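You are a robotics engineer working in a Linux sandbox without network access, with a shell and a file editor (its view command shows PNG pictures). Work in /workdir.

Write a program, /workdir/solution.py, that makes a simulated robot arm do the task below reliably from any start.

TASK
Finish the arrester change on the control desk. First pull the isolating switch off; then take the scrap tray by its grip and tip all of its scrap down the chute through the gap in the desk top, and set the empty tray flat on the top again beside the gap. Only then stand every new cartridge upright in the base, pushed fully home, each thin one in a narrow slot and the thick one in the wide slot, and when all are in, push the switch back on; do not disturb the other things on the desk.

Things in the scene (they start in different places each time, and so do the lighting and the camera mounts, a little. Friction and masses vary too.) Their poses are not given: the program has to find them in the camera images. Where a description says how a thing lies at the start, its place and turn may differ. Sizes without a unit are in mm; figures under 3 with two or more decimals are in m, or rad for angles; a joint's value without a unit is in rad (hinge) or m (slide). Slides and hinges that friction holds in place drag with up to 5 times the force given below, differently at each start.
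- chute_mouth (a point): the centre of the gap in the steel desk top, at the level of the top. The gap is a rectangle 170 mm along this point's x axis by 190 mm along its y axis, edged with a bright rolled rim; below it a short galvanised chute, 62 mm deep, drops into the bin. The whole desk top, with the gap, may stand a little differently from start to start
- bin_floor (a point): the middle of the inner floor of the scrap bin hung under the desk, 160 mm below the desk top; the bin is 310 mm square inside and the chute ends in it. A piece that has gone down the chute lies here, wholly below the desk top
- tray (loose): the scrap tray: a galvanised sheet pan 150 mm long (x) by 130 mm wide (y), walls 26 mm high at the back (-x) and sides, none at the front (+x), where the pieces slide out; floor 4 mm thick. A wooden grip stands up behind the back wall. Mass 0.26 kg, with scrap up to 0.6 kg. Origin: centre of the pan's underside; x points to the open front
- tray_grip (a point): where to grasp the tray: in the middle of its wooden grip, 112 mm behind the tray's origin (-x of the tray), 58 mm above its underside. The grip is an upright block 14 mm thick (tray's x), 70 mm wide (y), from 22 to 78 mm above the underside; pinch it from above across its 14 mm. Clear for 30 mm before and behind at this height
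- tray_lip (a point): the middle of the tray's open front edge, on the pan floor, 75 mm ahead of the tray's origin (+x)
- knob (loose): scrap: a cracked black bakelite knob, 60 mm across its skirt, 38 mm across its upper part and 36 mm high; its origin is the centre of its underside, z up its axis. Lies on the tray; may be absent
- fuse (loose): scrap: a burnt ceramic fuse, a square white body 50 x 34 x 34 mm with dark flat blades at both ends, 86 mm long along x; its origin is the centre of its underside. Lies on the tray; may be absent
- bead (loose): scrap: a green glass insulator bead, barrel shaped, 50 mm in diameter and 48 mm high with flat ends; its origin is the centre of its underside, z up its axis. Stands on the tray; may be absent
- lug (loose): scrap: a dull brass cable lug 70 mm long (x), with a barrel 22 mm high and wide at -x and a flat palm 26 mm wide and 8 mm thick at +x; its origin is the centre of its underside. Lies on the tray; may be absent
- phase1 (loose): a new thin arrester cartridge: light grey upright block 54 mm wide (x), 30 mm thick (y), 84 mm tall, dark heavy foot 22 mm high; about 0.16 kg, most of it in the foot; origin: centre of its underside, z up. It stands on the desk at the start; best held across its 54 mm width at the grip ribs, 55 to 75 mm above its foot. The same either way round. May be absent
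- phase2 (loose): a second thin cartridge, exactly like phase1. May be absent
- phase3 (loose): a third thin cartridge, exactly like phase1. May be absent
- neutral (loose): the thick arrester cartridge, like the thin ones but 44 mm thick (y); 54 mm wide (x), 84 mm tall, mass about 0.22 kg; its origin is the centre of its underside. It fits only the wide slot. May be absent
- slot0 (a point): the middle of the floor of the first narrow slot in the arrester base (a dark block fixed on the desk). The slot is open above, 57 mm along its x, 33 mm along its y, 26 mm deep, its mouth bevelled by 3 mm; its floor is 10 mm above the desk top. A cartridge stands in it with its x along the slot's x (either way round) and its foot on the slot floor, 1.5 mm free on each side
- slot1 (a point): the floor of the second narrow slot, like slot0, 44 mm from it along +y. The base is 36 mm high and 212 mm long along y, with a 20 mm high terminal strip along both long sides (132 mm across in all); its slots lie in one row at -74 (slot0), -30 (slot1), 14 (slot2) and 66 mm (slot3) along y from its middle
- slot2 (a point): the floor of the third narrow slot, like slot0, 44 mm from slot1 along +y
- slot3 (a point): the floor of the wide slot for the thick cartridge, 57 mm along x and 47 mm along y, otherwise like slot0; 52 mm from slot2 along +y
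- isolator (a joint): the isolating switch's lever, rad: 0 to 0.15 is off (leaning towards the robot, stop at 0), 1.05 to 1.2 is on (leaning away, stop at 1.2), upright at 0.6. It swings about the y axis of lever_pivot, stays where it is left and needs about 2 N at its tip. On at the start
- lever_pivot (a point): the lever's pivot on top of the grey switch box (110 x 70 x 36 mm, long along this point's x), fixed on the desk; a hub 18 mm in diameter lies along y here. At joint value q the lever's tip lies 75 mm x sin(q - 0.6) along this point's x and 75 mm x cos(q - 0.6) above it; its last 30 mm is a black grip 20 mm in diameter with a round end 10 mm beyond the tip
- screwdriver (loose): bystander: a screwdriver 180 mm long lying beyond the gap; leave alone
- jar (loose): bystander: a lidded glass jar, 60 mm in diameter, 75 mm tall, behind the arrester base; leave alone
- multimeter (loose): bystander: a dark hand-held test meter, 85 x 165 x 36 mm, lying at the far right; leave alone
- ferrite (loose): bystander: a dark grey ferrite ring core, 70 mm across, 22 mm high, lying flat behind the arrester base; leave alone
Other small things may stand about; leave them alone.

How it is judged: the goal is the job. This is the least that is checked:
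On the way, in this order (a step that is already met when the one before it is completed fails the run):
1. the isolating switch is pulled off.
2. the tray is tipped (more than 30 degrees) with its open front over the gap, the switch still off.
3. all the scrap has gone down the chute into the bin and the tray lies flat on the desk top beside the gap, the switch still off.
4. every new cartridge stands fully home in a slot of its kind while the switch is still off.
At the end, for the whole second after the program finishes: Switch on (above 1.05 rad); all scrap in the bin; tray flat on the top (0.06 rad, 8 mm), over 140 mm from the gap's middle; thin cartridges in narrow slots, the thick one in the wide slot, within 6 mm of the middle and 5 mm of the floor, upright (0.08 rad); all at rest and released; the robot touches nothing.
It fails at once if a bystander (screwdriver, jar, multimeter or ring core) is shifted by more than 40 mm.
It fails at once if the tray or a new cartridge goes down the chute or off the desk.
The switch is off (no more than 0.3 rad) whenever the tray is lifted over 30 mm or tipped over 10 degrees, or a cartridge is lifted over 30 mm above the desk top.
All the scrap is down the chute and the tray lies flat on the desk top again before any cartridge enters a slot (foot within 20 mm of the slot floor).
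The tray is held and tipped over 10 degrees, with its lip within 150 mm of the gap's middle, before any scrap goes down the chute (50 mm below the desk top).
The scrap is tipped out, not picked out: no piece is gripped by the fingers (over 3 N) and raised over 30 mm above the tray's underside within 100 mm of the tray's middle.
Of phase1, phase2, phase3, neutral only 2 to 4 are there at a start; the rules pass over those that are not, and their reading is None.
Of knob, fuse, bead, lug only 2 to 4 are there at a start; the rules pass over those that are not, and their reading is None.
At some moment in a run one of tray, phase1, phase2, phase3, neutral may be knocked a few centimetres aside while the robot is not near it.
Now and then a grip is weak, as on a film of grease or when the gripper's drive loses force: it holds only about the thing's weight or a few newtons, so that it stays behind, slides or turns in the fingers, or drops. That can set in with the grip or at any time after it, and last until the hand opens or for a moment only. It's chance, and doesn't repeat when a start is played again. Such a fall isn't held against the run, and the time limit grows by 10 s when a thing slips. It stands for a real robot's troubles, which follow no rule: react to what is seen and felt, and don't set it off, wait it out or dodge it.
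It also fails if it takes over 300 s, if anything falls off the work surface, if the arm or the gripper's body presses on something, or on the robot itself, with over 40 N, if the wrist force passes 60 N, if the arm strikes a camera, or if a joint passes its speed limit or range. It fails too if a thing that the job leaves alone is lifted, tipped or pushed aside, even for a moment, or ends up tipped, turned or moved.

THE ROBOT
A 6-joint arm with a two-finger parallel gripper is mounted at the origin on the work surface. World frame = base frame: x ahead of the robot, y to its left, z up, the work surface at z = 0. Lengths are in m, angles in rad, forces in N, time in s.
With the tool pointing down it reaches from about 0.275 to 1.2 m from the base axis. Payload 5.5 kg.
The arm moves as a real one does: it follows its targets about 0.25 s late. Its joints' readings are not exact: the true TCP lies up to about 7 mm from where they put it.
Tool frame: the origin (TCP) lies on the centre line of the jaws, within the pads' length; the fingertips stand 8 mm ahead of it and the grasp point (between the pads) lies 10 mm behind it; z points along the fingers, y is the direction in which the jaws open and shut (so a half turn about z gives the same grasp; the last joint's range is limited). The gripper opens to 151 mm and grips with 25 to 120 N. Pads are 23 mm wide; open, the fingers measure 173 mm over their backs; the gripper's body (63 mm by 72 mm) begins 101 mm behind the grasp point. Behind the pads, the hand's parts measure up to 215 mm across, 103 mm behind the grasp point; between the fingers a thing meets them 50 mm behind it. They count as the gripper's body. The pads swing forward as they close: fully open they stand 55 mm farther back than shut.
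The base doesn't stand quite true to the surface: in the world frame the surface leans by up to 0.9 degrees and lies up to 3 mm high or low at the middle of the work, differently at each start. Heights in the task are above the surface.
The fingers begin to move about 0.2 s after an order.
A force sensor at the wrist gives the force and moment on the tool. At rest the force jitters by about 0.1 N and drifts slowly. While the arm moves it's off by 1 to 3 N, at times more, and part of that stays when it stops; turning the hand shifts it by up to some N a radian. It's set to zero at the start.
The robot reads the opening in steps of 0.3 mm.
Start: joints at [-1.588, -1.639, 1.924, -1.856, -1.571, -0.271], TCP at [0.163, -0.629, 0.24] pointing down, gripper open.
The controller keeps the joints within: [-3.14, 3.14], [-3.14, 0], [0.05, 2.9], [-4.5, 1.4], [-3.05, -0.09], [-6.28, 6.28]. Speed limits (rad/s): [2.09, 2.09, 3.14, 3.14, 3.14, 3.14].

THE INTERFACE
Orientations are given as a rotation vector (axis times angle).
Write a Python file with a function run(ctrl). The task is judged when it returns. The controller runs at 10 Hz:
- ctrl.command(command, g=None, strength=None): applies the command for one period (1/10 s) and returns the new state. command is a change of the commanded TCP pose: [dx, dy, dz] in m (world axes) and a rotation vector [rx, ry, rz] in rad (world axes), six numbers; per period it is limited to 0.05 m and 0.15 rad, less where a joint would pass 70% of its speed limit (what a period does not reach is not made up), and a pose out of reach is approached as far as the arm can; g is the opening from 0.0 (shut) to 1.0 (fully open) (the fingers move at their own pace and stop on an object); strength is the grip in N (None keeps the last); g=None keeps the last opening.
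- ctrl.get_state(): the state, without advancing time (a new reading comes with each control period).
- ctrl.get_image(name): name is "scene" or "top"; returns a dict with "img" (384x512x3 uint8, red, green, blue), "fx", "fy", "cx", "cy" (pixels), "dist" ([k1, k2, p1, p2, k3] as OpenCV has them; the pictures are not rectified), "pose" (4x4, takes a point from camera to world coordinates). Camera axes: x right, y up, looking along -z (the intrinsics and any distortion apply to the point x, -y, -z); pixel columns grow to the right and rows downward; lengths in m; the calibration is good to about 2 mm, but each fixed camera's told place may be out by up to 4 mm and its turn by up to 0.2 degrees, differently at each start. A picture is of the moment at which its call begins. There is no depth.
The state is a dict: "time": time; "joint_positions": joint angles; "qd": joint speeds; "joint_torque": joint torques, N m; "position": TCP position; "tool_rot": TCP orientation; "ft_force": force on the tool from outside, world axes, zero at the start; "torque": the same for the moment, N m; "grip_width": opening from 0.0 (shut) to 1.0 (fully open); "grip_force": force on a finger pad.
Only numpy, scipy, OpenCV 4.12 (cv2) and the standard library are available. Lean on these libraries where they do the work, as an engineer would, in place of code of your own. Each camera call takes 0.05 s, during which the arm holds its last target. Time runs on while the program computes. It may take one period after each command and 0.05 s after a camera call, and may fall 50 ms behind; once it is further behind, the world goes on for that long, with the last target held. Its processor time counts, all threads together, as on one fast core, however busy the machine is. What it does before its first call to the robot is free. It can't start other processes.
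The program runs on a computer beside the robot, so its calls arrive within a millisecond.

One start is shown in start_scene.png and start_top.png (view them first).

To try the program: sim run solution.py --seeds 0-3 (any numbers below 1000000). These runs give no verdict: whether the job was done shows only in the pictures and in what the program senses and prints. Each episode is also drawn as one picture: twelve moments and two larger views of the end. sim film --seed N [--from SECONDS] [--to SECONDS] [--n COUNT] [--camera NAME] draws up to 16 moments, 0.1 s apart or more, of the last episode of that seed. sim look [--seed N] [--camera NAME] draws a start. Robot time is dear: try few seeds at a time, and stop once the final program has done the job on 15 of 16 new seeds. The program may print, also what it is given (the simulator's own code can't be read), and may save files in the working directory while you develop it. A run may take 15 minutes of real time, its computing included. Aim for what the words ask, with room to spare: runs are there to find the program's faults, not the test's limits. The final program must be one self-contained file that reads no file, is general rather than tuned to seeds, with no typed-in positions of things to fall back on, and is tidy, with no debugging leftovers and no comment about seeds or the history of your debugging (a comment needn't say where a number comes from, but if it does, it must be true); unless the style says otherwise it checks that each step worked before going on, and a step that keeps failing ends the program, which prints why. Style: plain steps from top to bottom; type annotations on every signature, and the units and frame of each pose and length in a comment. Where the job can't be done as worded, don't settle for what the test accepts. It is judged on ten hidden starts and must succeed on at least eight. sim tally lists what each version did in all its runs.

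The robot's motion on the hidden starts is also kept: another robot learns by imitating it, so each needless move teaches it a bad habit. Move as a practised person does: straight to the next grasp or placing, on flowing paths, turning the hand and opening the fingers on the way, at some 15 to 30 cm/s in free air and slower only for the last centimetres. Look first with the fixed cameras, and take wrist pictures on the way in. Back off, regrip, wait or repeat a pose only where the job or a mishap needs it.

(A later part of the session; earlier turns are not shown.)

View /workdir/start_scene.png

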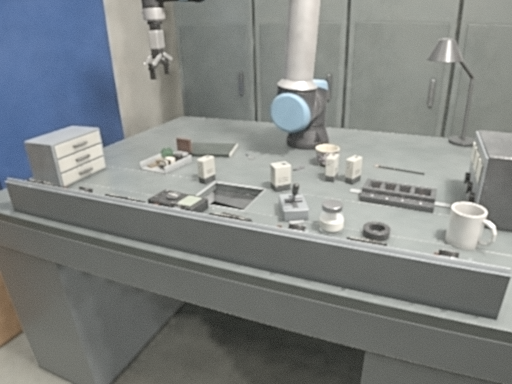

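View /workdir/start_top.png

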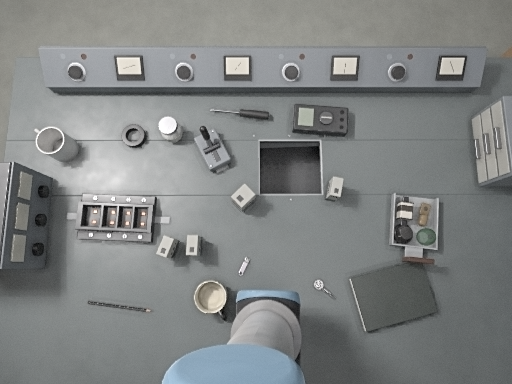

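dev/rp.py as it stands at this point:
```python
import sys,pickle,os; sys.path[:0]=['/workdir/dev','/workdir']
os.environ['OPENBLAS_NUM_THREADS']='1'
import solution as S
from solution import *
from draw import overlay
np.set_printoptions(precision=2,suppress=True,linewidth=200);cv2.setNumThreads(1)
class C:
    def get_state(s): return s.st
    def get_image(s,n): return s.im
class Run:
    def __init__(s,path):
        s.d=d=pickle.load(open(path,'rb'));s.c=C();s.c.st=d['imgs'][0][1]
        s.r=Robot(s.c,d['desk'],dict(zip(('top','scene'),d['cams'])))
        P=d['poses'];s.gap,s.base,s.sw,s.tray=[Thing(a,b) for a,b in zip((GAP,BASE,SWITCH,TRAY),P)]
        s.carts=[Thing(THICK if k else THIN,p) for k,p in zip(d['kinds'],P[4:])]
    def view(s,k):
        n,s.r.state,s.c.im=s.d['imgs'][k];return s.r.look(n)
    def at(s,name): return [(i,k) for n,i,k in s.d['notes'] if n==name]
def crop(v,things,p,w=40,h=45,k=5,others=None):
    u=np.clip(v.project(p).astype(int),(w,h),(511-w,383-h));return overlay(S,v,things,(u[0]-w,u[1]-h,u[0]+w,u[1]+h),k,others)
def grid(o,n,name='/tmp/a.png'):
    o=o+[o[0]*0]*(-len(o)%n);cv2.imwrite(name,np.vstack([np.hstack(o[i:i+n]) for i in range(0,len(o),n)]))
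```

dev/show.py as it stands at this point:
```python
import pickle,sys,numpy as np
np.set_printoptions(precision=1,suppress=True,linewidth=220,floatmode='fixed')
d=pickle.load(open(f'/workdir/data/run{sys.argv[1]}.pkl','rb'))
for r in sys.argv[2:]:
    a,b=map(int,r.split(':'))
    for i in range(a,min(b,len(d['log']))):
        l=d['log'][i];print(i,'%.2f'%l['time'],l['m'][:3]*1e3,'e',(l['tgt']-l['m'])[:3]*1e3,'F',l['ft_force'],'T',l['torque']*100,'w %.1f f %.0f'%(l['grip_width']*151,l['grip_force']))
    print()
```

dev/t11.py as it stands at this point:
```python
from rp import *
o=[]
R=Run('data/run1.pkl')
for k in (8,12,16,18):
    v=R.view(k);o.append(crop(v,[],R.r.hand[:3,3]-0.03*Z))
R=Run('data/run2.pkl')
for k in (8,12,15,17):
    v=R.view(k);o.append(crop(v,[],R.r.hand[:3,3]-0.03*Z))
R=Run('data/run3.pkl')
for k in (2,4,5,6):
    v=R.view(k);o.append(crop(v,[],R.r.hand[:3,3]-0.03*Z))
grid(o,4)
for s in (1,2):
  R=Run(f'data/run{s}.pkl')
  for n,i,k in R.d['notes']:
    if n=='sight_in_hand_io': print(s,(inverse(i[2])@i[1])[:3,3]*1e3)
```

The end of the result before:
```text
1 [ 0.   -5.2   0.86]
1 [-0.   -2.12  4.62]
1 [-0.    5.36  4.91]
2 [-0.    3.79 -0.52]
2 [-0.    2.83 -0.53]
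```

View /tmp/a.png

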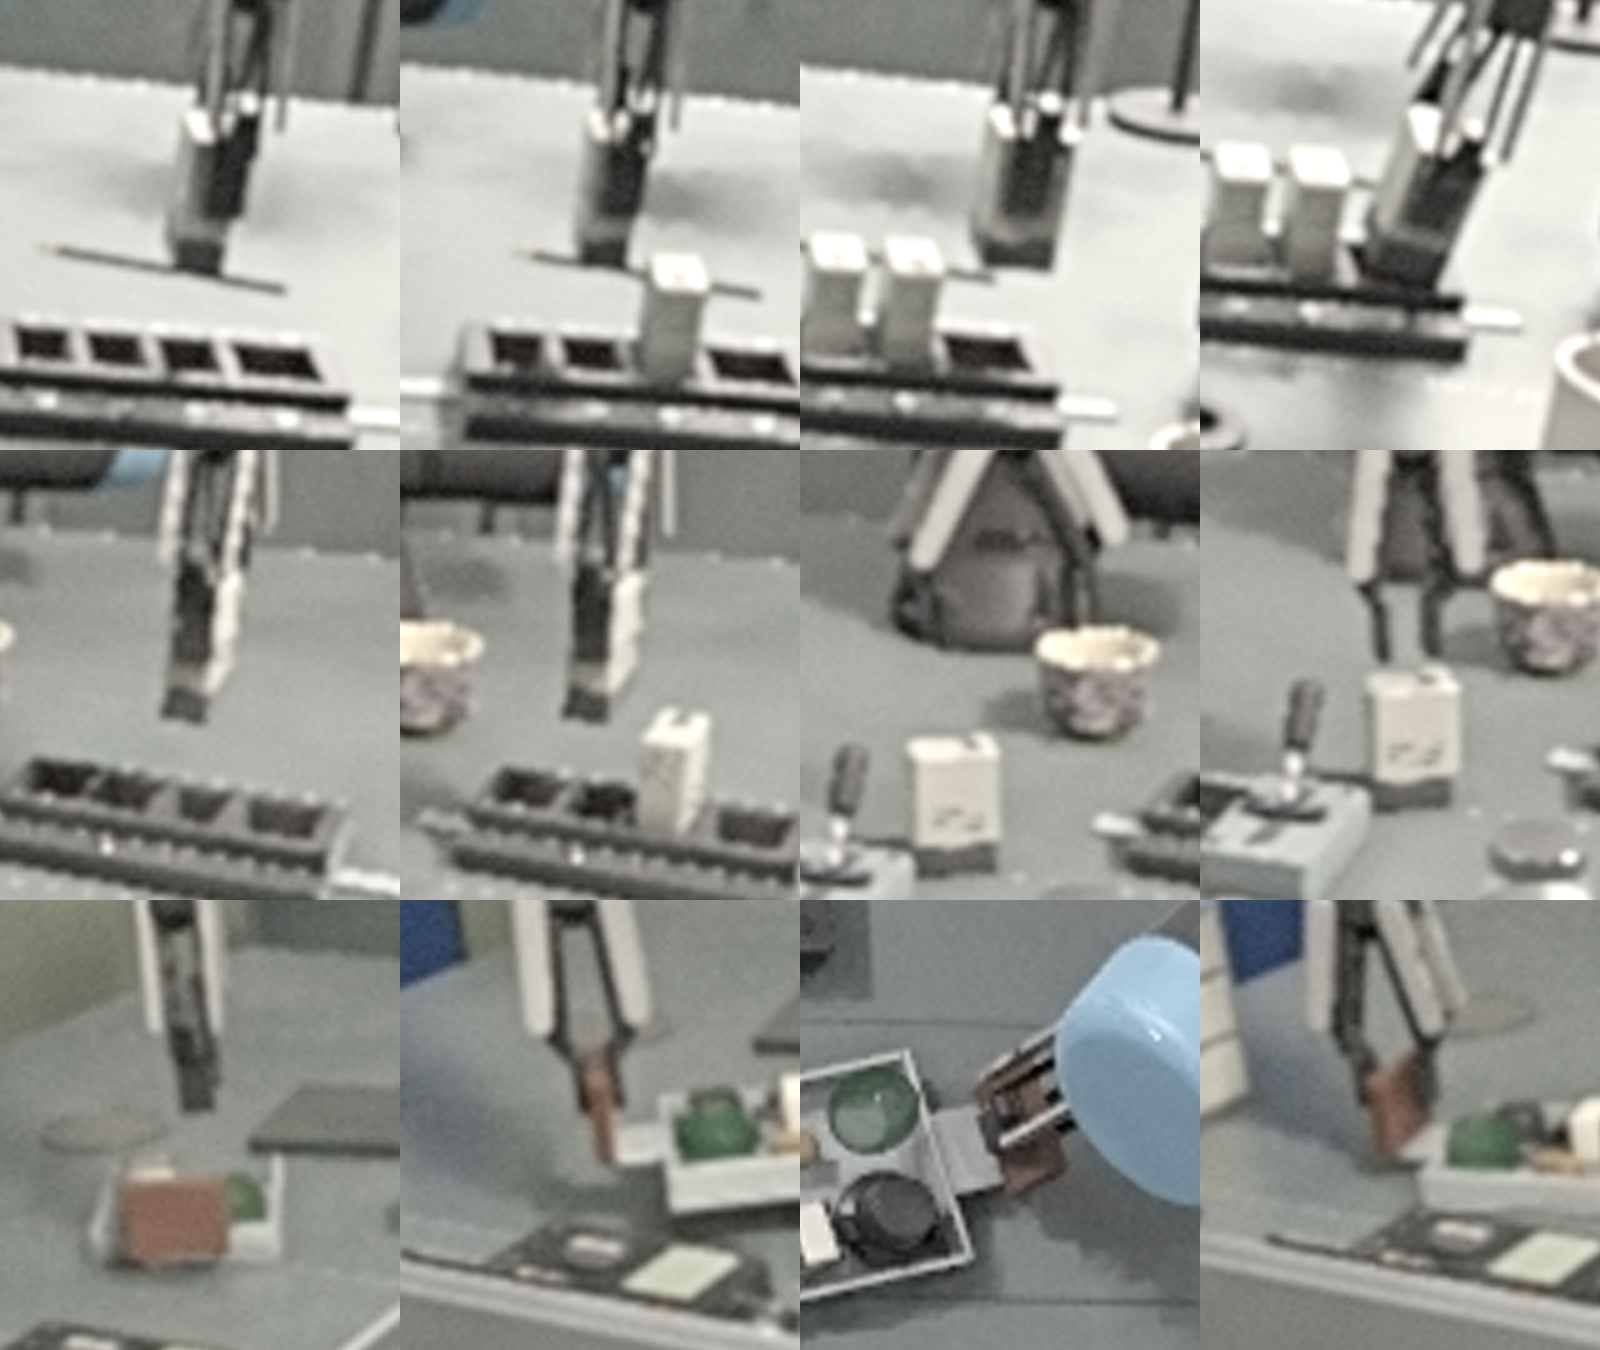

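```bash
cd /workdir && cat > dev/t12.py <<'E'
from rp import *
import time
from scipy.optimize import least_squares
def faces(view,pose,t,low,size,sig):
    """coverage maps"""
    eye=apply(inverse(pose),view.pose[:3,3]);sx,sy=np.sign(eye[:2])*(0.027,t/2)
    out=[]
    for z0,z1 in((0,.022),(.022,.084)):
        for a,b in(((sx,-sy),(sx,sy)),((-sx,sy),(sx,sy))):
            q=view.project(apply(pose,[(*a,z0),(*b,z0),(*b,z1),(*a,z1)]))-low
            m=np.zeros((size[1]*8,size[0]*8),np.uint8)
            cv2.fillConvexPoly(m,np.rint(((q+.5)*8-.5)*16).astype(np.int32),255,cv2.LINE_8,4)
            out.append(cv2.GaussianBlur(cv2.resize(m,size,interpolation=cv2.INTER_AREA)/255.,(0,0),sig))
    return np.array(out)
def sight(view,pose,t,bg=None,gam=1,sig=.6,top=.040,show=None):
    c=np.rint(view.project(apply(pose,.02*Z))).astype(int);low=c-(20,20);size=(41,41)
    img=(view.channels[low[1]:low[1]+41,low[0]:low[0]+41,0]/255.).clip(0)**gam
    B=np.ones_like(img) if bg is None else (bg.channels[low[1]:low[1]+41,low[0]:low[0]+41,0]/255.).clip(0)**gam
    v,u=np.mgrid[-20:21,-20:21]/20
    eye=apply(inverse(pose),view.pose[:3,3]);sx=np.sign(eye[0])*.027
    row=view.project(apply(pose,(sx,0,top)))[1]-low[1]
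    F=faces(view,pose,t,low,size,sig)
    W=(cv2.dilate((F.sum(0)>.3).astype(np.uint8),np.ones((9,9),np.uint8))>0)&(v*20+20>row)
    def res(p,full=False):
        F=faces(view,pose@make_pose((0,*p*MM)),t,low,size,sig);g=(1-F.sum(0))*B
        A=np.array([*F,g,g*u,g*v]);x=np.linalg.lstsq(A[:,W].T,img[W],rcond=1e-3)[0]
        if full: return np.tensordot(x,A,1)
        return A[:,W].T@x-img[W]
    best=min((np.array(p,float) for p in product(range(-10,11,2),range(-8,9,2))),key=lambda p:(res(p)**2).sum())
    best=min((best+p for p in product(np.arange(-1.5,1.6,.25),np.arange(-1.5,1.6,.5))),key=lambda p:(res(p)**2).sum())
    if show is not None:
        m=res(best,True);show.append(cv2.resize(np.hstack([img,np.where(W,m,0),np.where(W,.5+2*(img-m),0)]).clip(0,1)**(1/gam)*255,None,fx=5,fy=5,interpolation=0))
    return best,res(best).std()
if __name__=='__main__':
  o=[]
  for f in sys.argv[1:]:
    R=Run(f);N=R.d['notes']
    for j,(n,io,k) in enumerate(N):
        if n!='sight_in_hand_io': continue
        bg=R.view(1);v=R.view(k-1);H=R.r.hand;pose=H@inverse(io[1]);sg=np.sign(pose[:3,1]@R.base.pose[:3,1])
        old=(inverse(io[2])@io[1]);old=(inverse(pose)@H@inverse(io[2]))[:3,3]*1e3
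        fe=[x for x in N[j:j+3] if x[0]=='feel_for_slot_io']
        truth=None
        if fe:
            felt=(fe[0][1][2]-fe[0][1][3])[:3,3]@R.base.pose[:3,:3]*1e3;truth=(old[1]*sg-felt[1],old[2]-felt[2])
        t=.044 if io[0] else .03
        r=[sight(v,pose,t,b,g,show=o if (g==1) else None) for b,g in((None,1),(bg,1),(bg,2.2))]
        print(f,'old',np.array([old[1]*sg,old[2]]),'truth',np.array(truth),'|',*[(np.array([a[0]*sg,a[1]]),round(e,3)) for a,e in r])
  grid(o,2)
E
python3 dev/t12.py data/run1.pkl data/run2.pkl 2>&1 | sed 's/array//g; s/np.float64//g'
```

View /tmp/a.png

```text
[ WARN:0@1.968] global loadsave.cpp:1063 imwrite_ Unsupported depth image for selected encoder is fallbacked to CV_8U.
data/run1.pkl old [-5.2   0.86] truth [-2.01 -2.32] | (([-6.25,  1.  ]), (0.091)) (([-6.,  2.]), (0.059)) (([-5.5,  2.5]), (0.054))
data/run1.pkl old [-2.12  4.62] truth [ 1.9  -1.56] | (([-2.75,  5.  ]), (0.092)) (([-2.75,  6.  ]), (0.07)) (([-2.5,  6. ]), (0.075))
data/run1.pkl old [5.36 4.91] truth None | (([4.75, 5.  ]), (0.091)) (([4.75, 4.5 ]), (0.075)) (([5.25, 4.5 ]), (0.081))
data/run2.pkl old [-3.79 -0.52] truth [-2.51  1.72] | (([-5.75, -1.  ]), (0.05)) (([-5.75, -1.  ]), (0.05)) (([-6., -1.]), (0.048))
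data/run2.pkl old [-2.83 -0.53] truth [-1.57  1.56] | (([-4.25, -1.  ]), (0.051)) (([-4.25, -1.  ]), (0.051)) (([-4.75, -1.5 ]), (0.051))
```

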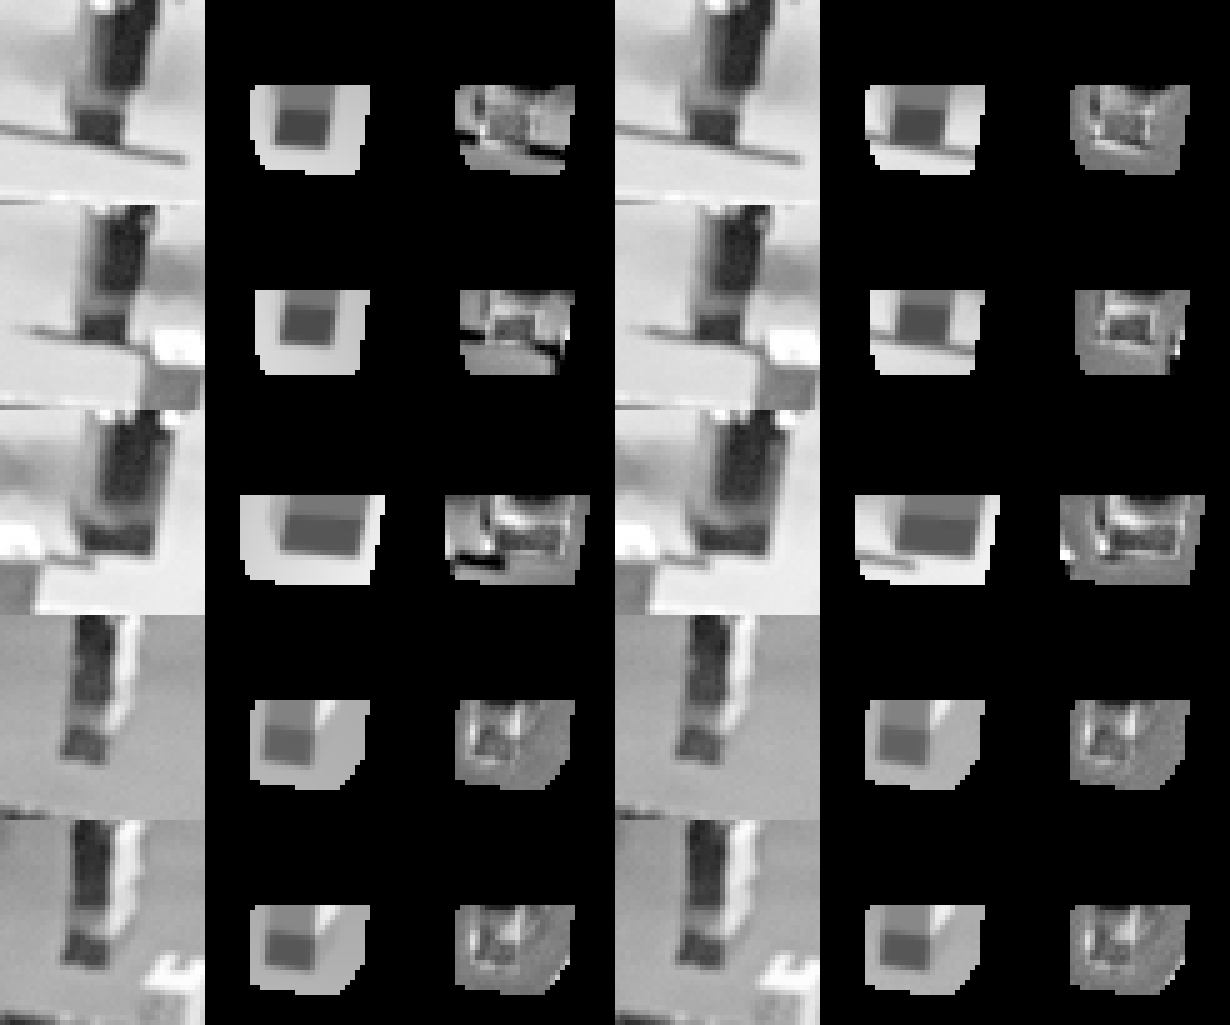

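```bash
cd /workdir && python3 dev/show.py 1 280:360 | cut -c1-125; python3 dev/show.py 2 270:325| cut -c1-125
```

```text
280 30.37 [447.8 439.4 104.4] e [ 0.3  0.1 -5.1] F [ 1.0  0.7 -1.6] T [-49.1 -63.4   0.2] w 52.8 f 63
281 30.47 [447.9 439.3 101.7] e [ 0.2  0.2 -2.6] F [ 0.8  0.6 -1.9] T [-52.5 -65.6   0.7] w 52.8 f 63
282 30.57 [448.0 439.4 100.3] e [ 0.1  0.1 -1.7] F [ 0.5  0.7 -1.6] T [-53.4 -67.4   0.8] w 52.8 f 63
283 30.67 [448.0 439.4  99.4] e [ 0.2  0.1 -1.6] F [-0.2  1.2 -1.4] T [-53.2 -66.8   0.8] w 52.8 f 63
284 30.77 [448.1 439.4  98.7] e [ 0.1  0.1 -1.9] F [-0.7  1.1 -1.6] T [-53.3 -66.6   1.1] w 52.8 f 63
285 30.87 [448.0 439.4  97.9] e [ 0.1  0.1 -2.0] F [-0.2  0.6 -1.2] T [-53.1 -66.7   0.7] w 52.8 f 63
286 30.97 [448.0 439.4  97.0] e [ 0.1  0.1 -2.1] F [ 0.3  0.7 -1.7] T [-53.4 -66.1   1.2] w 52.8 f 63
287 31.07 [448.0 439.5  96.0] e [ 0.1  0.1 -2.2] F [-0.0  0.8 -1.4] T [-53.6 -66.2  -0.1] w 52.8 f 63
288 31.17 [448.0 439.4  95.0] e [ 0.1  0.1 -2.2] F [-0.3  0.8 -1.4] T [-53.4 -66.5   1.0] w 52.8 f 63
289 31.27 [448.0 439.5  94.1] e [ 0.1  0.1 -2.2] F [-0.0  0.8 -1.2] T [-53.0 -66.8   1.6] w 52.8 f 63
290 31.37 [448.0 439.5  93.1] e [ 0.1  0.1 -2.2] F [-0.3  0.8 -0.9] T [-53.6 -66.3   1.0] w 52.8 f 63
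291 31.47 [448.0 439.5  92.1] e [ 0.1  0.1 -2.3] F [-0.3  0.6 -1.2] T [-52.9 -67.0   1.1] w 52.8 f 63
292 31.57 [448.0 439.5  91.1] e [ 0.1  0.1 -2.2] F [-0.4  0.5 -1.3] T [-53.0 -66.6   1.0] w 52.8 f 63
293 31.67 [448.0 439.5  90.1] e [ 0.1  0.0 -2.3] F [-0.5  0.5 -0.8] T [-50.1 -59.5   2.1] w 52.8 f 63
294 31.77 [448.3 439.6  89.5] e [-0.2 -0.1 -2.6] F [-2.1 -2.6 11.1] T [-93.1  69.6  30.7] w 52.8 f 64
295 31.87 [448.8 439.7  89.2] e [-0.5 -0.2  0.6] F [-3.2 -4.1 18.3] T [-116.0  145.6   46.4] w 52.8 f 65
296 31.97 [448.9 439.8  89.3] e [-0.6 -0.2  0.7] F [-0.1 -0.6  7.8] T [-52.1 -44.5   5.7] w 52.8 f 64
297 32.07 [448.8 439.7  89.6] e [-0.4 -0.1  0.8] F [0.5 0.5 2.5] T [-37.9 -85.0  -3.4] w 52.8 f 63
298 32.17 [448.5 439.6  89.8] e [-0.1 -0.0  0.8] F [-0.3  0.7  0.2] T [-48.8 -72.6   0.6] w 52.8 f 63
299 32.27 [448.3 439.5  90.1] e [0.0 0.0 0.6] F [-0.7  0.6 -1.0] T [-53.6 -67.3   1.7] w 52.8 f 63
300 32.37 [448.2 439.5  90.3] e [0.4 0.1 0.4] F [-0.6  0.8 -1.5] T [-52.8 -65.7   1.8] w 52.8 f 63
301 32.47 [448.3 439.5  90.4] e [1.0 0.2 0.3] F [-0.7  0.8 -1.3] T [-53.9 -65.5   2.6] w 52.8 f 63
302 32.57 [448.6 439.6  90.5] e [1.6 0.3 0.2] F [-0.7  0.7 -1.4] T [-54.3 -65.4   1.7] w 52.8 f 63
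303 32.67 [449.2 439.7  90.5] e [2.3 0.5 0.2] F [-0.7  0.7 -1.4] T [-53.6 -64.5   2.1] w 52.8 f 63
304 32.77 [450.1 439.8  90.5] e [2.7 0.5 0.1] F [-1.1  0.8 -1.0] T [-53.9 -65.2   1.1] w 52.8 f 63
305 32.87 [451.1 440.0  90.6] e [3.0 0.5 0.1] F [-0.4  0.9 -1.1] T [-53.3 -66.6   1.4] w 52.8 f 63
306 32.97 [452.3 440.2  90.5] e [3.1 0.6 0.1] F [-0.8  0.7 -0.9] T [-53.2 -66.3   2.2] w 52.8 f 63
307 33.07 [453.5 440.4  90.5] e [3.1 0.6 0.2] F [-0.9  0.7 -1.2] T [-53.8 -66.4   1.4] w 52.8 f 63
308 33.17 [454.7 440.6  90.5] e [3.2 0.6 0.1] F [-0.9  0.9 -1.3] T [-52.6 -66.1   1.1] w 52.8 f 63
309 33.27 [456.0 440.9  90.5] e [3.2 0.6 0.1] F [-0.0  0.6 -1.0] T [-53.8 -65.8   1.6] w 52.8 f 63
310 33.37 [457.3 441.1  90.5] e [3.2 0.6 0.1] F [-0.6  0.6 -1.5] T [-53.4 -67.0   2.5] w 52.8 f 63
311 33.47 [458.5 441.3  90.5] e [3.2 0.6 0.1] F [-0.3  0.8 -1.5] T [-53.8 -66.8   1.6] w 52.8 f 63
312 33.57 [459.8 441.5  90.5] e [3.2 0.6 0.1] F [-3.7  0.4 -0.2] T [-73.1  63.8  19.3] w 52.8 f 63
313 33.67 [460.1 441.6  90.2] e [-0.7 -0.1  0.3] F [-8.6 -0.8  2.3] T [-100.0  295.0   52.8] w 52.8 f 63
314 33.77 [459.9 441.6  90.1] e [-0.8 -0.2  0.4] F [-4.9  0.0 -0.5] T [-74.9 133.7  28.0] w 52.8 f 63
315 33.87 [459.7 441.5  90.2] e [-0.9 -0.5  0.3] F [-1.7  0.6 -1.6] T [-57.1 -20.1   7.8] w 52.8 f 63
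316 33.97 [459.4 441.3  90.4] e [-0.9 -1.0  0.1] F [-0.4  0.4 -1.7] T [-52.7 -67.2   1.8] w 52.8 f 63
317 34.07 [459.0 440.9  90.4] e [-0.3 -1.5  0.1] F [-0.3  0.3 -1.6] T [-52.5 -65.2   0.9] w 52.8 f 63
318 34.17 [458.8 440.3  90.4] e [ 0.2 -2.2  0.1] F [-0.3  0.6 -1.8] T [-53.3 -65.1   1.0] w 52.8 f 63
319 34.27 [458.8 439.4  90.4] e [ 0.4 -2.6  0.1] F [-0.6  0.7 -1.4] T [-52.4 -66.7   1.2] w 52.8 f 63
320 34.37 [458.9 438.3  90.4] e [ 0.5 -2.8  0.1] F [-0.5  0.2 -1.2] T [-52.8 -66.0   2.1] w 52.8 f 63
321 34.47 [459.0 437.2  90.4] e [ 0.6 -2.9  0.1] F [-0.6  0.4 -1.3] T [-52.6 -66.6   1.4] w 52.8 f 63
322 34.57 [459.2 435.9  90.4] e [ 0.6 -2.9  0.1] F [-0.5  0.7 -1.0] T [-52.6 -66.5   1.9] w 52.8 f 63
323 34.67 [459.4 434.7  90.4] e [ 0.6 -2.9  0.1] F [-0.6  0.6 -1.2] T [-52.6 -66.7   1.4] w 52.8 f 63
324 34.77 [459.6 433.7  90.5] e [ 0.7 -3.3  0.0] F [-1.4  5.7 -1.6] T [173.1 -26.7 -21.5] w 52.8 f 63
325 34.87 [459.7 433.1  90.6] e [-0.2  1.0 -0.1] F [-1.9 10.4 -1.5] T [369.8  11.1 -43.6] w 52.8 f 63
326 34.97 [459.6 433.4  90.7] e [-0.1  1.0 -0.2] F [-1.8  8.6 -0.5] T [292.6  10.0 -34.0] w 52.8 f 63
327 35.07 [459.6 433.8  90.6] e [-0.4  1.3 -0.3] F [-1.2  5.0  0.3] T [139.3  -4.2 -15.6] w 52.8 f 63
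328 35.17 [459.4 434.3  90.4] e [-0.9  1.8 -0.6] F [-0.4  2.0 -0.6] T [ 16.1 -55.0  -5.7] w 52.8 f 63
329 35.27 [459.0 434.8  90.1] e [-1.5  2.1 -0.9] F [-0.1  0.5 -1.6] T [-53.5 -67.8   1.2] w 52.8 f 63
330 35.37 [458.4 435.6  89.6] e [-2.0  2.5 -1.2] F [-0.2  0.8 -1.9] T [-50.4 -63.1   1.7] w 52.8 f 63
331 35.47 [457.5 436.5  89.0] e [-2.4  2.7 -1.4] F [-0.1  0.7 -0.7] T [-42.5 -57.0   1.4] w 52.8 f 63
332 35.57 [456.5 437.6  88.2] e [-2.5  2.9 -1.5] F [-0.5  0.4 -1.4] T [-35.8 -49.1   1.6] w 52.8 f 63
333 35.67 [455.3 438.7  87.3] e [-2.5  2.9 -1.5] F [ 0.5  0.8 -1.1] T [-27.4 -40.0   1.0] w 52.8 f 63
334 35.77 [454.1 439.8  86.5] e [-2.2  2.7 -1.5] F [-0.8  1.1 -0.7] T [-17.1 -29.8   0.5] w 52.8 f 63
335 35.87 [453.0 440.9  85.7] e [-1.7  2.2 -1.6] F [-0.4  1.5 -1.3] T [ -8.1 -21.2   0.2] w 52.8 f 63
336 35.97 [452.1 441.8  84.9] e [-1.1  1.5 -2.2] F [-0.8  1.1 -0.6] T [ -0.3 -12.7   0.3] w 52.8 f 63
337 36.07 [451.5 442.5  83.9] e [-0.5  0.9 -3.2] F [-0.4  1.2 -1.3] T [  5.5 -12.7  -0.4] w 52.8 f 63
338 36.17 [451.2 442.9  82.5] e [-0.2  0.4 -4.4] F [-0.7  1.0 -1.9] T [ 6.6 -9.8  0.0] w 52.8 f 63
339 36.27 [451.0 443.1  80.7] e [ 0.0  0.2 -5.6] F [-1.0  1.1 -1.0] T [ 6.3 -8.6  0.9] w 52.8 f 63
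340 36.37 [450.9 443.2  78.4] e [ 0.1  0.1 -6.3] F [-0.3  0.2 -1.0] T [ 6.6 -6.9  0.9] w 52.8 f 63
341 36.47 [450.9 443.2  75.8] e [ 0.1  0.1 -6.2] F [-0.4  0.2 -1.0] T [  6.8 -10.5   0.6] w 52.8 f 63
342 36.57 [450.9 443.3  73.2] e [ 0.1  0.1 -5.6] F [ 0.0  0.9 -1.8] T [  7.0 -16.1  -0.2] w 52.8 f 63
343 36.67 [450.9 443.3  70.8] e [ 0.1  0.1 -4.7] F [ 0.1  0.6 -1.0] T [  8.2 -20.8   0.2] w 52.8 f 63
344 36.77 [450.9 443.3  68.7] e [ 0.1  0.1 -3.6] F [ 0.7  0.9 -1.3] T [  8.8 -24.3   0.4] w 52.8 f 63
345 36.87 [450.9 443.3  67.0] e [ 0.1  0.1 -2.9] F [ 0.1  0.5 -1.4] T [  9.4 -24.1   0.1] w 52.8 f 63
346 36.97 [450.9 443.3  65.7] e [ 0.0  0.1 -2.6] F [-0.0  0.9 -0.8] T [ 10.2 -25.2   0.8] w 52.8 f 63
347 37.07 [450.9 443.3  64.5] e [ 0.1  0.0 -2.4] F [ 0.1  0.6 -1.1] T [  9.4 -25.4   0.6] w 52.8 f 63
348 37.17 [450.9 443.3  63.5] e [ 0.1  0.0 -2.4] F [ 0.3  1.0 -1.3] T [ 10.0 -26.4   0.1] w 52.8 f 63
349 37.27 [451.0 443.3  62.5] e [ 0.0  0.0 -2.4] F [-3.0 -1.2  8.8] T [-58.9  74.4  -0.1] w 52.8 f 64
350 37.37 [451.6 443.7  62.3] e [-0.6 -0.4  0.1] F [-2.4 -0.4 14.6] T [-56.1  81.9   0.1] w 52.8 f 65
351 37.47 [451.7 443.7  62.4] e [-0.7 -0.4  0.1] F [0.4 0.7 6.4] T [ 11.4 -38.8  -0.2] w 52.8 f 64
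352 37.57 [451.0 443.3  62.0] e [-0.1 -0.0  0.4] F [-0.2  0.9  0.1] T [ 3.5 -2.9  0.1] w 67.0 f 0
353 37.72 [450.9 443.3  62.4] e [0.0 0.0 3.9] F [ 0.0  1.1 -0.4] T [ 4.3 -6.0 -0.2] w 76.0 f 0
354 37.82 [450.9 443.3  63.8] e [ 0.1  0.0 10.2] F [-0.4  0.9 -0.4] T [ 4.9 -5.3  0.4] w 76.0 f 0
355 37.92 [450.8 443.2  67.6] e [ 0.1  0.1 18.0] F [-0.3  1.0 -0.5] T [ 4.5 -5.5  0.8] w 76.0 f 0
356 38.02 [450.9 443.2  74.4] e [ 0.1  0.1 26.6] F [-0.7  0.9 -0.7] T [ 4.6 -5.3  0.5] w 76.0 f 0
357 38.12 [451.0 443.3  84.6] e [-0.0  0.0 31.8] F [-1.9  1.3  0.1] T [ 4.1 -5.6  0.4] w 76.0 f 0
358 38.22 [451.1 443.4  97.4] e [-0.2 -0.1 34.5] F [ 0.6  0.5 -1.3] T [ 4.7 -5.8 -0.3] w 76.0 f 0
359 38.37 [451.4 443.3 117.1] e [-0.9 -6.5 26.3] F [0.3 0.5 1.5] T [11.6 -6.9  0.1] w 76.0 f 0

270 29.05 [444.9 356.1  86.2] e [ 0.1  0.1 -2.2] F [ 0.4 -0.6 -1.4] T [-76.6 -46.6  -0.5] w 52.8 f 63
271 29.15 [445.0 356.1  85.2] e [ 0.1  0.0 -2.3] F [-1.2 -1.5  4.0] T [-68.2  27.6  17.0] w 52.8 f 64
272 29.25 [445.3 356.2  84.8] e [-0.4 -0.1  0.7] F [-3.3 -4.1 12.3] T [-87.3 131.3  41.3] w 52.8 f 64
273 29.35 [445.4 356.2  84.9] e [-0.5 -0.1  0.9] F [-0.1 -1.5  4.2] T [-65.1 -34.6   2.8] w 52.8 f 64
274 29.45 [445.2 356.1  85.2] e [-0.3 -0.0  0.9] F [ 0.4 -0.8  0.5] T [-70.0 -55.1  -2.8] w 52.8 f 64
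275 29.55 [445.0 356.1  85.5] e [-0.0  0.0  0.9] F [ 0.1 -0.5 -1.1] T [-76.3 -47.6  -0.6] w 52.8 f 63
276 29.65 [444.9 356.1  85.8] e [0.1 0.1 0.6] F [-0.1 -0.7 -1.2] T [-75.6 -47.0   0.0] w 52.8 f 63
277 29.75 [444.9 356.1  86.1] e [0.4 0.0 0.4] F [-0.3 -0.4 -1.5] T [-76.4 -47.0  -0.0] w 52.8 f 63
278 29.85 [445.0 356.0  86.2] e [ 1.0 -0.0  0.2] F [-0.3 -0.5 -1.6] T [-77.0 -46.2   0.5] w 52.8 f 63
279 29.95 [445.3 356.0  86.3] e [ 1.6 -0.1  0.2] F [-0.6 -0.7 -1.4] T [-76.7 -46.1   0.8] w 52.8 f 63
280 30.05 [445.9 355.9  86.3] e [ 2.3 -0.2  0.1] F [-0.2 -0.7 -1.4] T [-75.8 -46.2   0.1] w 52.8 f 63
281 30.15 [446.7 355.9  86.3] e [ 2.8 -0.3  0.1] F [-0.3 -0.4 -1.5] T [-76.6 -46.5  -0.2] w 52.8 f 63
282 30.25 [447.7 355.7  86.3] e [ 3.0 -0.3  0.1] F [-0.4 -0.0 -1.5] T [-77.2 -47.3  -0.6] w 52.8 f 63
283 30.35 [448.9 355.6  86.3] e [ 3.1 -0.3  0.1] F [-0.3 -0.3 -1.4] T [-77.0 -46.7  -0.2] w 52.8 f 63
284 30.45 [450.1 355.5  86.3] e [ 3.2 -0.3  0.1] F [-0.2 -0.5 -1.7] T [-76.5 -47.2  -0.3] w 52.8 f 63
285 30.55 [451.2 355.3  86.3] e [ 3.4 -0.3  0.2] F [-5.0  0.4 -0.1] T [-39.5 167.1  34.2] w 52.8 f 64
286 30.65 [451.4 355.3  85.9] e [-0.7  0.1  0.4] F [-10.0   0.8   1.6] T [ -0.7 372.5  68.2] w 52.8 f 64
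287 30.75 [451.2 355.3  85.8] e [-0.9  0.1  0.4] F [-5.6  1.0 -1.3] T [-15.5 183.0  35.5] w 52.8 f 64
288 30.85 [450.9 355.3  85.9] e [-1.0 -0.1  0.3] F [-1.7 -0.1 -2.0] T [-66.1  16.9  10.9] w 52.8 f 64
289 30.95 [450.6 355.2  86.1] e [-1.2 -0.7  0.1] F [-0.2 -0.6 -1.6] T [-75.2 -49.1  -1.0] w 52.8 f 64
290 31.05 [450.1 354.9  86.2] e [-0.8 -1.3  0.1] F [ 0.1 -0.4 -1.9] T [-74.7 -46.7   0.0] w 52.8 f 64
291 31.15 [449.7 354.4  86.2] e [-0.5 -2.1  0.1] F [ 0.0 -0.2 -1.8] T [-74.7 -47.0  -0.6] w 52.8 f 64
292 31.25 [449.3 353.6  86.2] e [-0.4 -2.6  0.1] F [ 0.1 -0.5 -1.8] T [-75.5 -47.3  -0.5] w 52.8 f 64
293 31.35 [449.1 352.5  86.2] e [-0.3 -2.8  0.1] F [ 0.0 -0.6 -1.7] T [-76.7 -47.2   0.4] w 52.8 f 64
294 31.45 [449.0 351.4  86.2] e [-0.3 -2.9  0.1] F [ 0.4 -0.1 -1.8] T [-76.2 -47.7  -0.7] w 52.8 f 64
295 31.55 [448.8 350.2  86.2] e [-0.2 -3.1  0.1] F [ 0.2  3.4 -2.4] T [ 69.7 -63.5 -14.1] w 52.8 f 64
296 31.65 [448.8 349.7  86.4] e [ 0.0  0.8 -0.2] F [ 1.1  8.6 -1.4] T [300.2 -80.0 -35.9] w 52.8 f 64
297 31.75 [448.8 349.9  86.4] e [ 0.1  0.9 -0.3] F [ 0.5  6.3 -0.5] T [214.6 -50.0 -25.3] w 52.8 f 64
298 31.85 [448.8 350.2  86.3] e [-0.2  1.3 -0.4] F [ 0.6  3.2 -0.8] T [ 58.0 -55.8 -13.1] w 52.8 f 64
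299 31.95 [448.7 350.6  86.1] e [-0.4  1.9 -0.5] F [-0.0  0.5 -1.8] T [-48.2 -54.7  -3.9] w 52.8 f 64
300 32.05 [448.5 351.2  85.8] e [-0.8  2.4 -0.8] F [-0.0 -0.2 -1.9] T [-77.3 -47.7  -0.5] w 52.8 f 64
301 32.15 [448.1 352.1  85.4] e [-1.3  3.0 -1.2] F [ 0.1 -0.3 -1.7] T [-73.2 -45.2  -0.3] w 52.8 f 64
302 32.25 [447.5 353.2  84.7] e [-1.5  3.4 -1.3] F [-0.0 -0.3 -1.7] T [-64.5 -42.1  -0.7] w 52.8 f 64
303 32.35 [446.8 354.5  84.0] e [-1.6  3.6 -1.4] F [ 0.6  0.4 -1.2] T [-53.9 -36.1  -0.8] w 52.8 f 64
304 32.45 [446.0 355.9  83.2] e [-1.6  3.7 -1.4] F [-0.6  0.1 -1.6] T [-43.3 -29.8   0.3] w 52.8 f 64
305 32.55 [445.1 357.3  82.3] e [-1.4  3.4 -1.4] F [-0.7 -0.1 -1.2] T [-30.3 -23.2  -0.0] w 52.8 f 64
306 32.65 [444.4 358.7  81.6] e [-1.1  2.8 -1.5] F [-0.6 -0.4 -2.3] T [-19.2 -16.1   0.0] w 52.8 f 64
307 32.75 [443.8 359.8  80.8] e [-0.7  2.0 -2.2] F [-0.3 -0.2 -1.3] T [-10.9 -10.5  -0.4] w 52.8 f 64
308 32.85 [443.3 360.7  79.8] e [-0.3  1.1 -3.2] F [-0.6  0.6 -1.3] T [-3.5 -7.7 -0.7] w 52.8 f 64
309 32.95 [443.1 361.3  78.5] e [-0.0  0.5 -4.4] F [-0.5  0.2 -1.6] T [-1.0 -5.5 -0.0] w 52.8 f 64
310 33.05 [443.0 361.6  76.7] e [ 0.1  0.2 -5.6] F [-0.2 -0.1 -1.3] T [-1.1 -4.6 -0.6] w 52.8 f 64
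311 33.15 [443.0 361.7  74.4] e [ 0.1  0.1 -6.3] F [-0.5 -0.6 -1.4] T [-2.0 -6.2 -0.3] w 52.8 f 64
312 33.25 [443.0 361.7  71.8] e [ 0.1  0.1 -6.2] F [-0.2 -1.1 -1.8] T [-2.1 -4.4  0.9] w 52.8 f 64
313 33.35 [443.0 361.7  69.1] e [ 0.1  0.1 -5.5] F [ 0.4  0.1 -1.6] T [-2.5 -5.8  0.1] w 52.8 f 64
314 33.45 [442.9 361.8  66.7] e [ 0.1  0.1 -4.6] F [-0.1 -0.3 -1.6] T [-2.1 -5.0  0.5] w 52.8 f 64
315 33.55 [443.0 361.8  64.7] e [ 0.1  0.1 -3.6] F [-0.6 -0.1 -1.4] T [-2.1 -5.0  0.4] w 52.8 f 64
316 33.65 [442.9 361.8  63.0] e [ 0.2  0.1 -2.9] F [-0.3 -0.2 -1.5] T [-0.7 -5.1  0.1] w 52.8 f 64
317 33.75 [442.9 361.8  61.6] e [ 0.2  0.1 -2.6] F [ 0.1 -0.5 -1.6] T [-1.9 -4.9  0.7] w 52.8 f 64
318 33.85 [443.0 361.8  60.5] e [ 0.1  0.1 -2.4] F [-0.5 -0.3 -1.6] T [-1.9 -5.4 -0.0] w 52.8 f 64
319 33.95 [442.9 361.7  59.4] e [ 0.2  0.1 -2.3] F [ 0.0 -0.9 -1.6] T [-1.0 -6.2  1.3] w 52.8 f 64
320 34.05 [443.5 362.0  58.9] e [-0.4 -0.2 -2.8] F [-2.5 -0.9 14.4] T [-35.8  90.9  -1.1] w 52.8 f 65
321 34.15 [444.3 362.3  58.8] e [-0.8 -0.3  0.1] F [-3.8 -1.3 22.2] T [-58.5 137.8  -0.2] w 52.8 f 66
322 34.25 [444.4 362.3  58.9] e [-0.9 -0.3  0.0] F [-0.1 -0.9 11.5] T [-25.4  -4.6   1.6] w 52.8 f 65
323 34.35 [443.4 362.0  58.4] e [0.1 0.0 0.5] F [-0.0 -0.3  0.2] T [-3.5 -0.9  0.3] w 67.3 f 0
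324 34.50 [443.4 362.0  58.8] e [0.1 0.0 4.1] F [ 0.3 -0.2 -0.6] T [-2.2 -4.4  1.8] w 76.0 f 0
```

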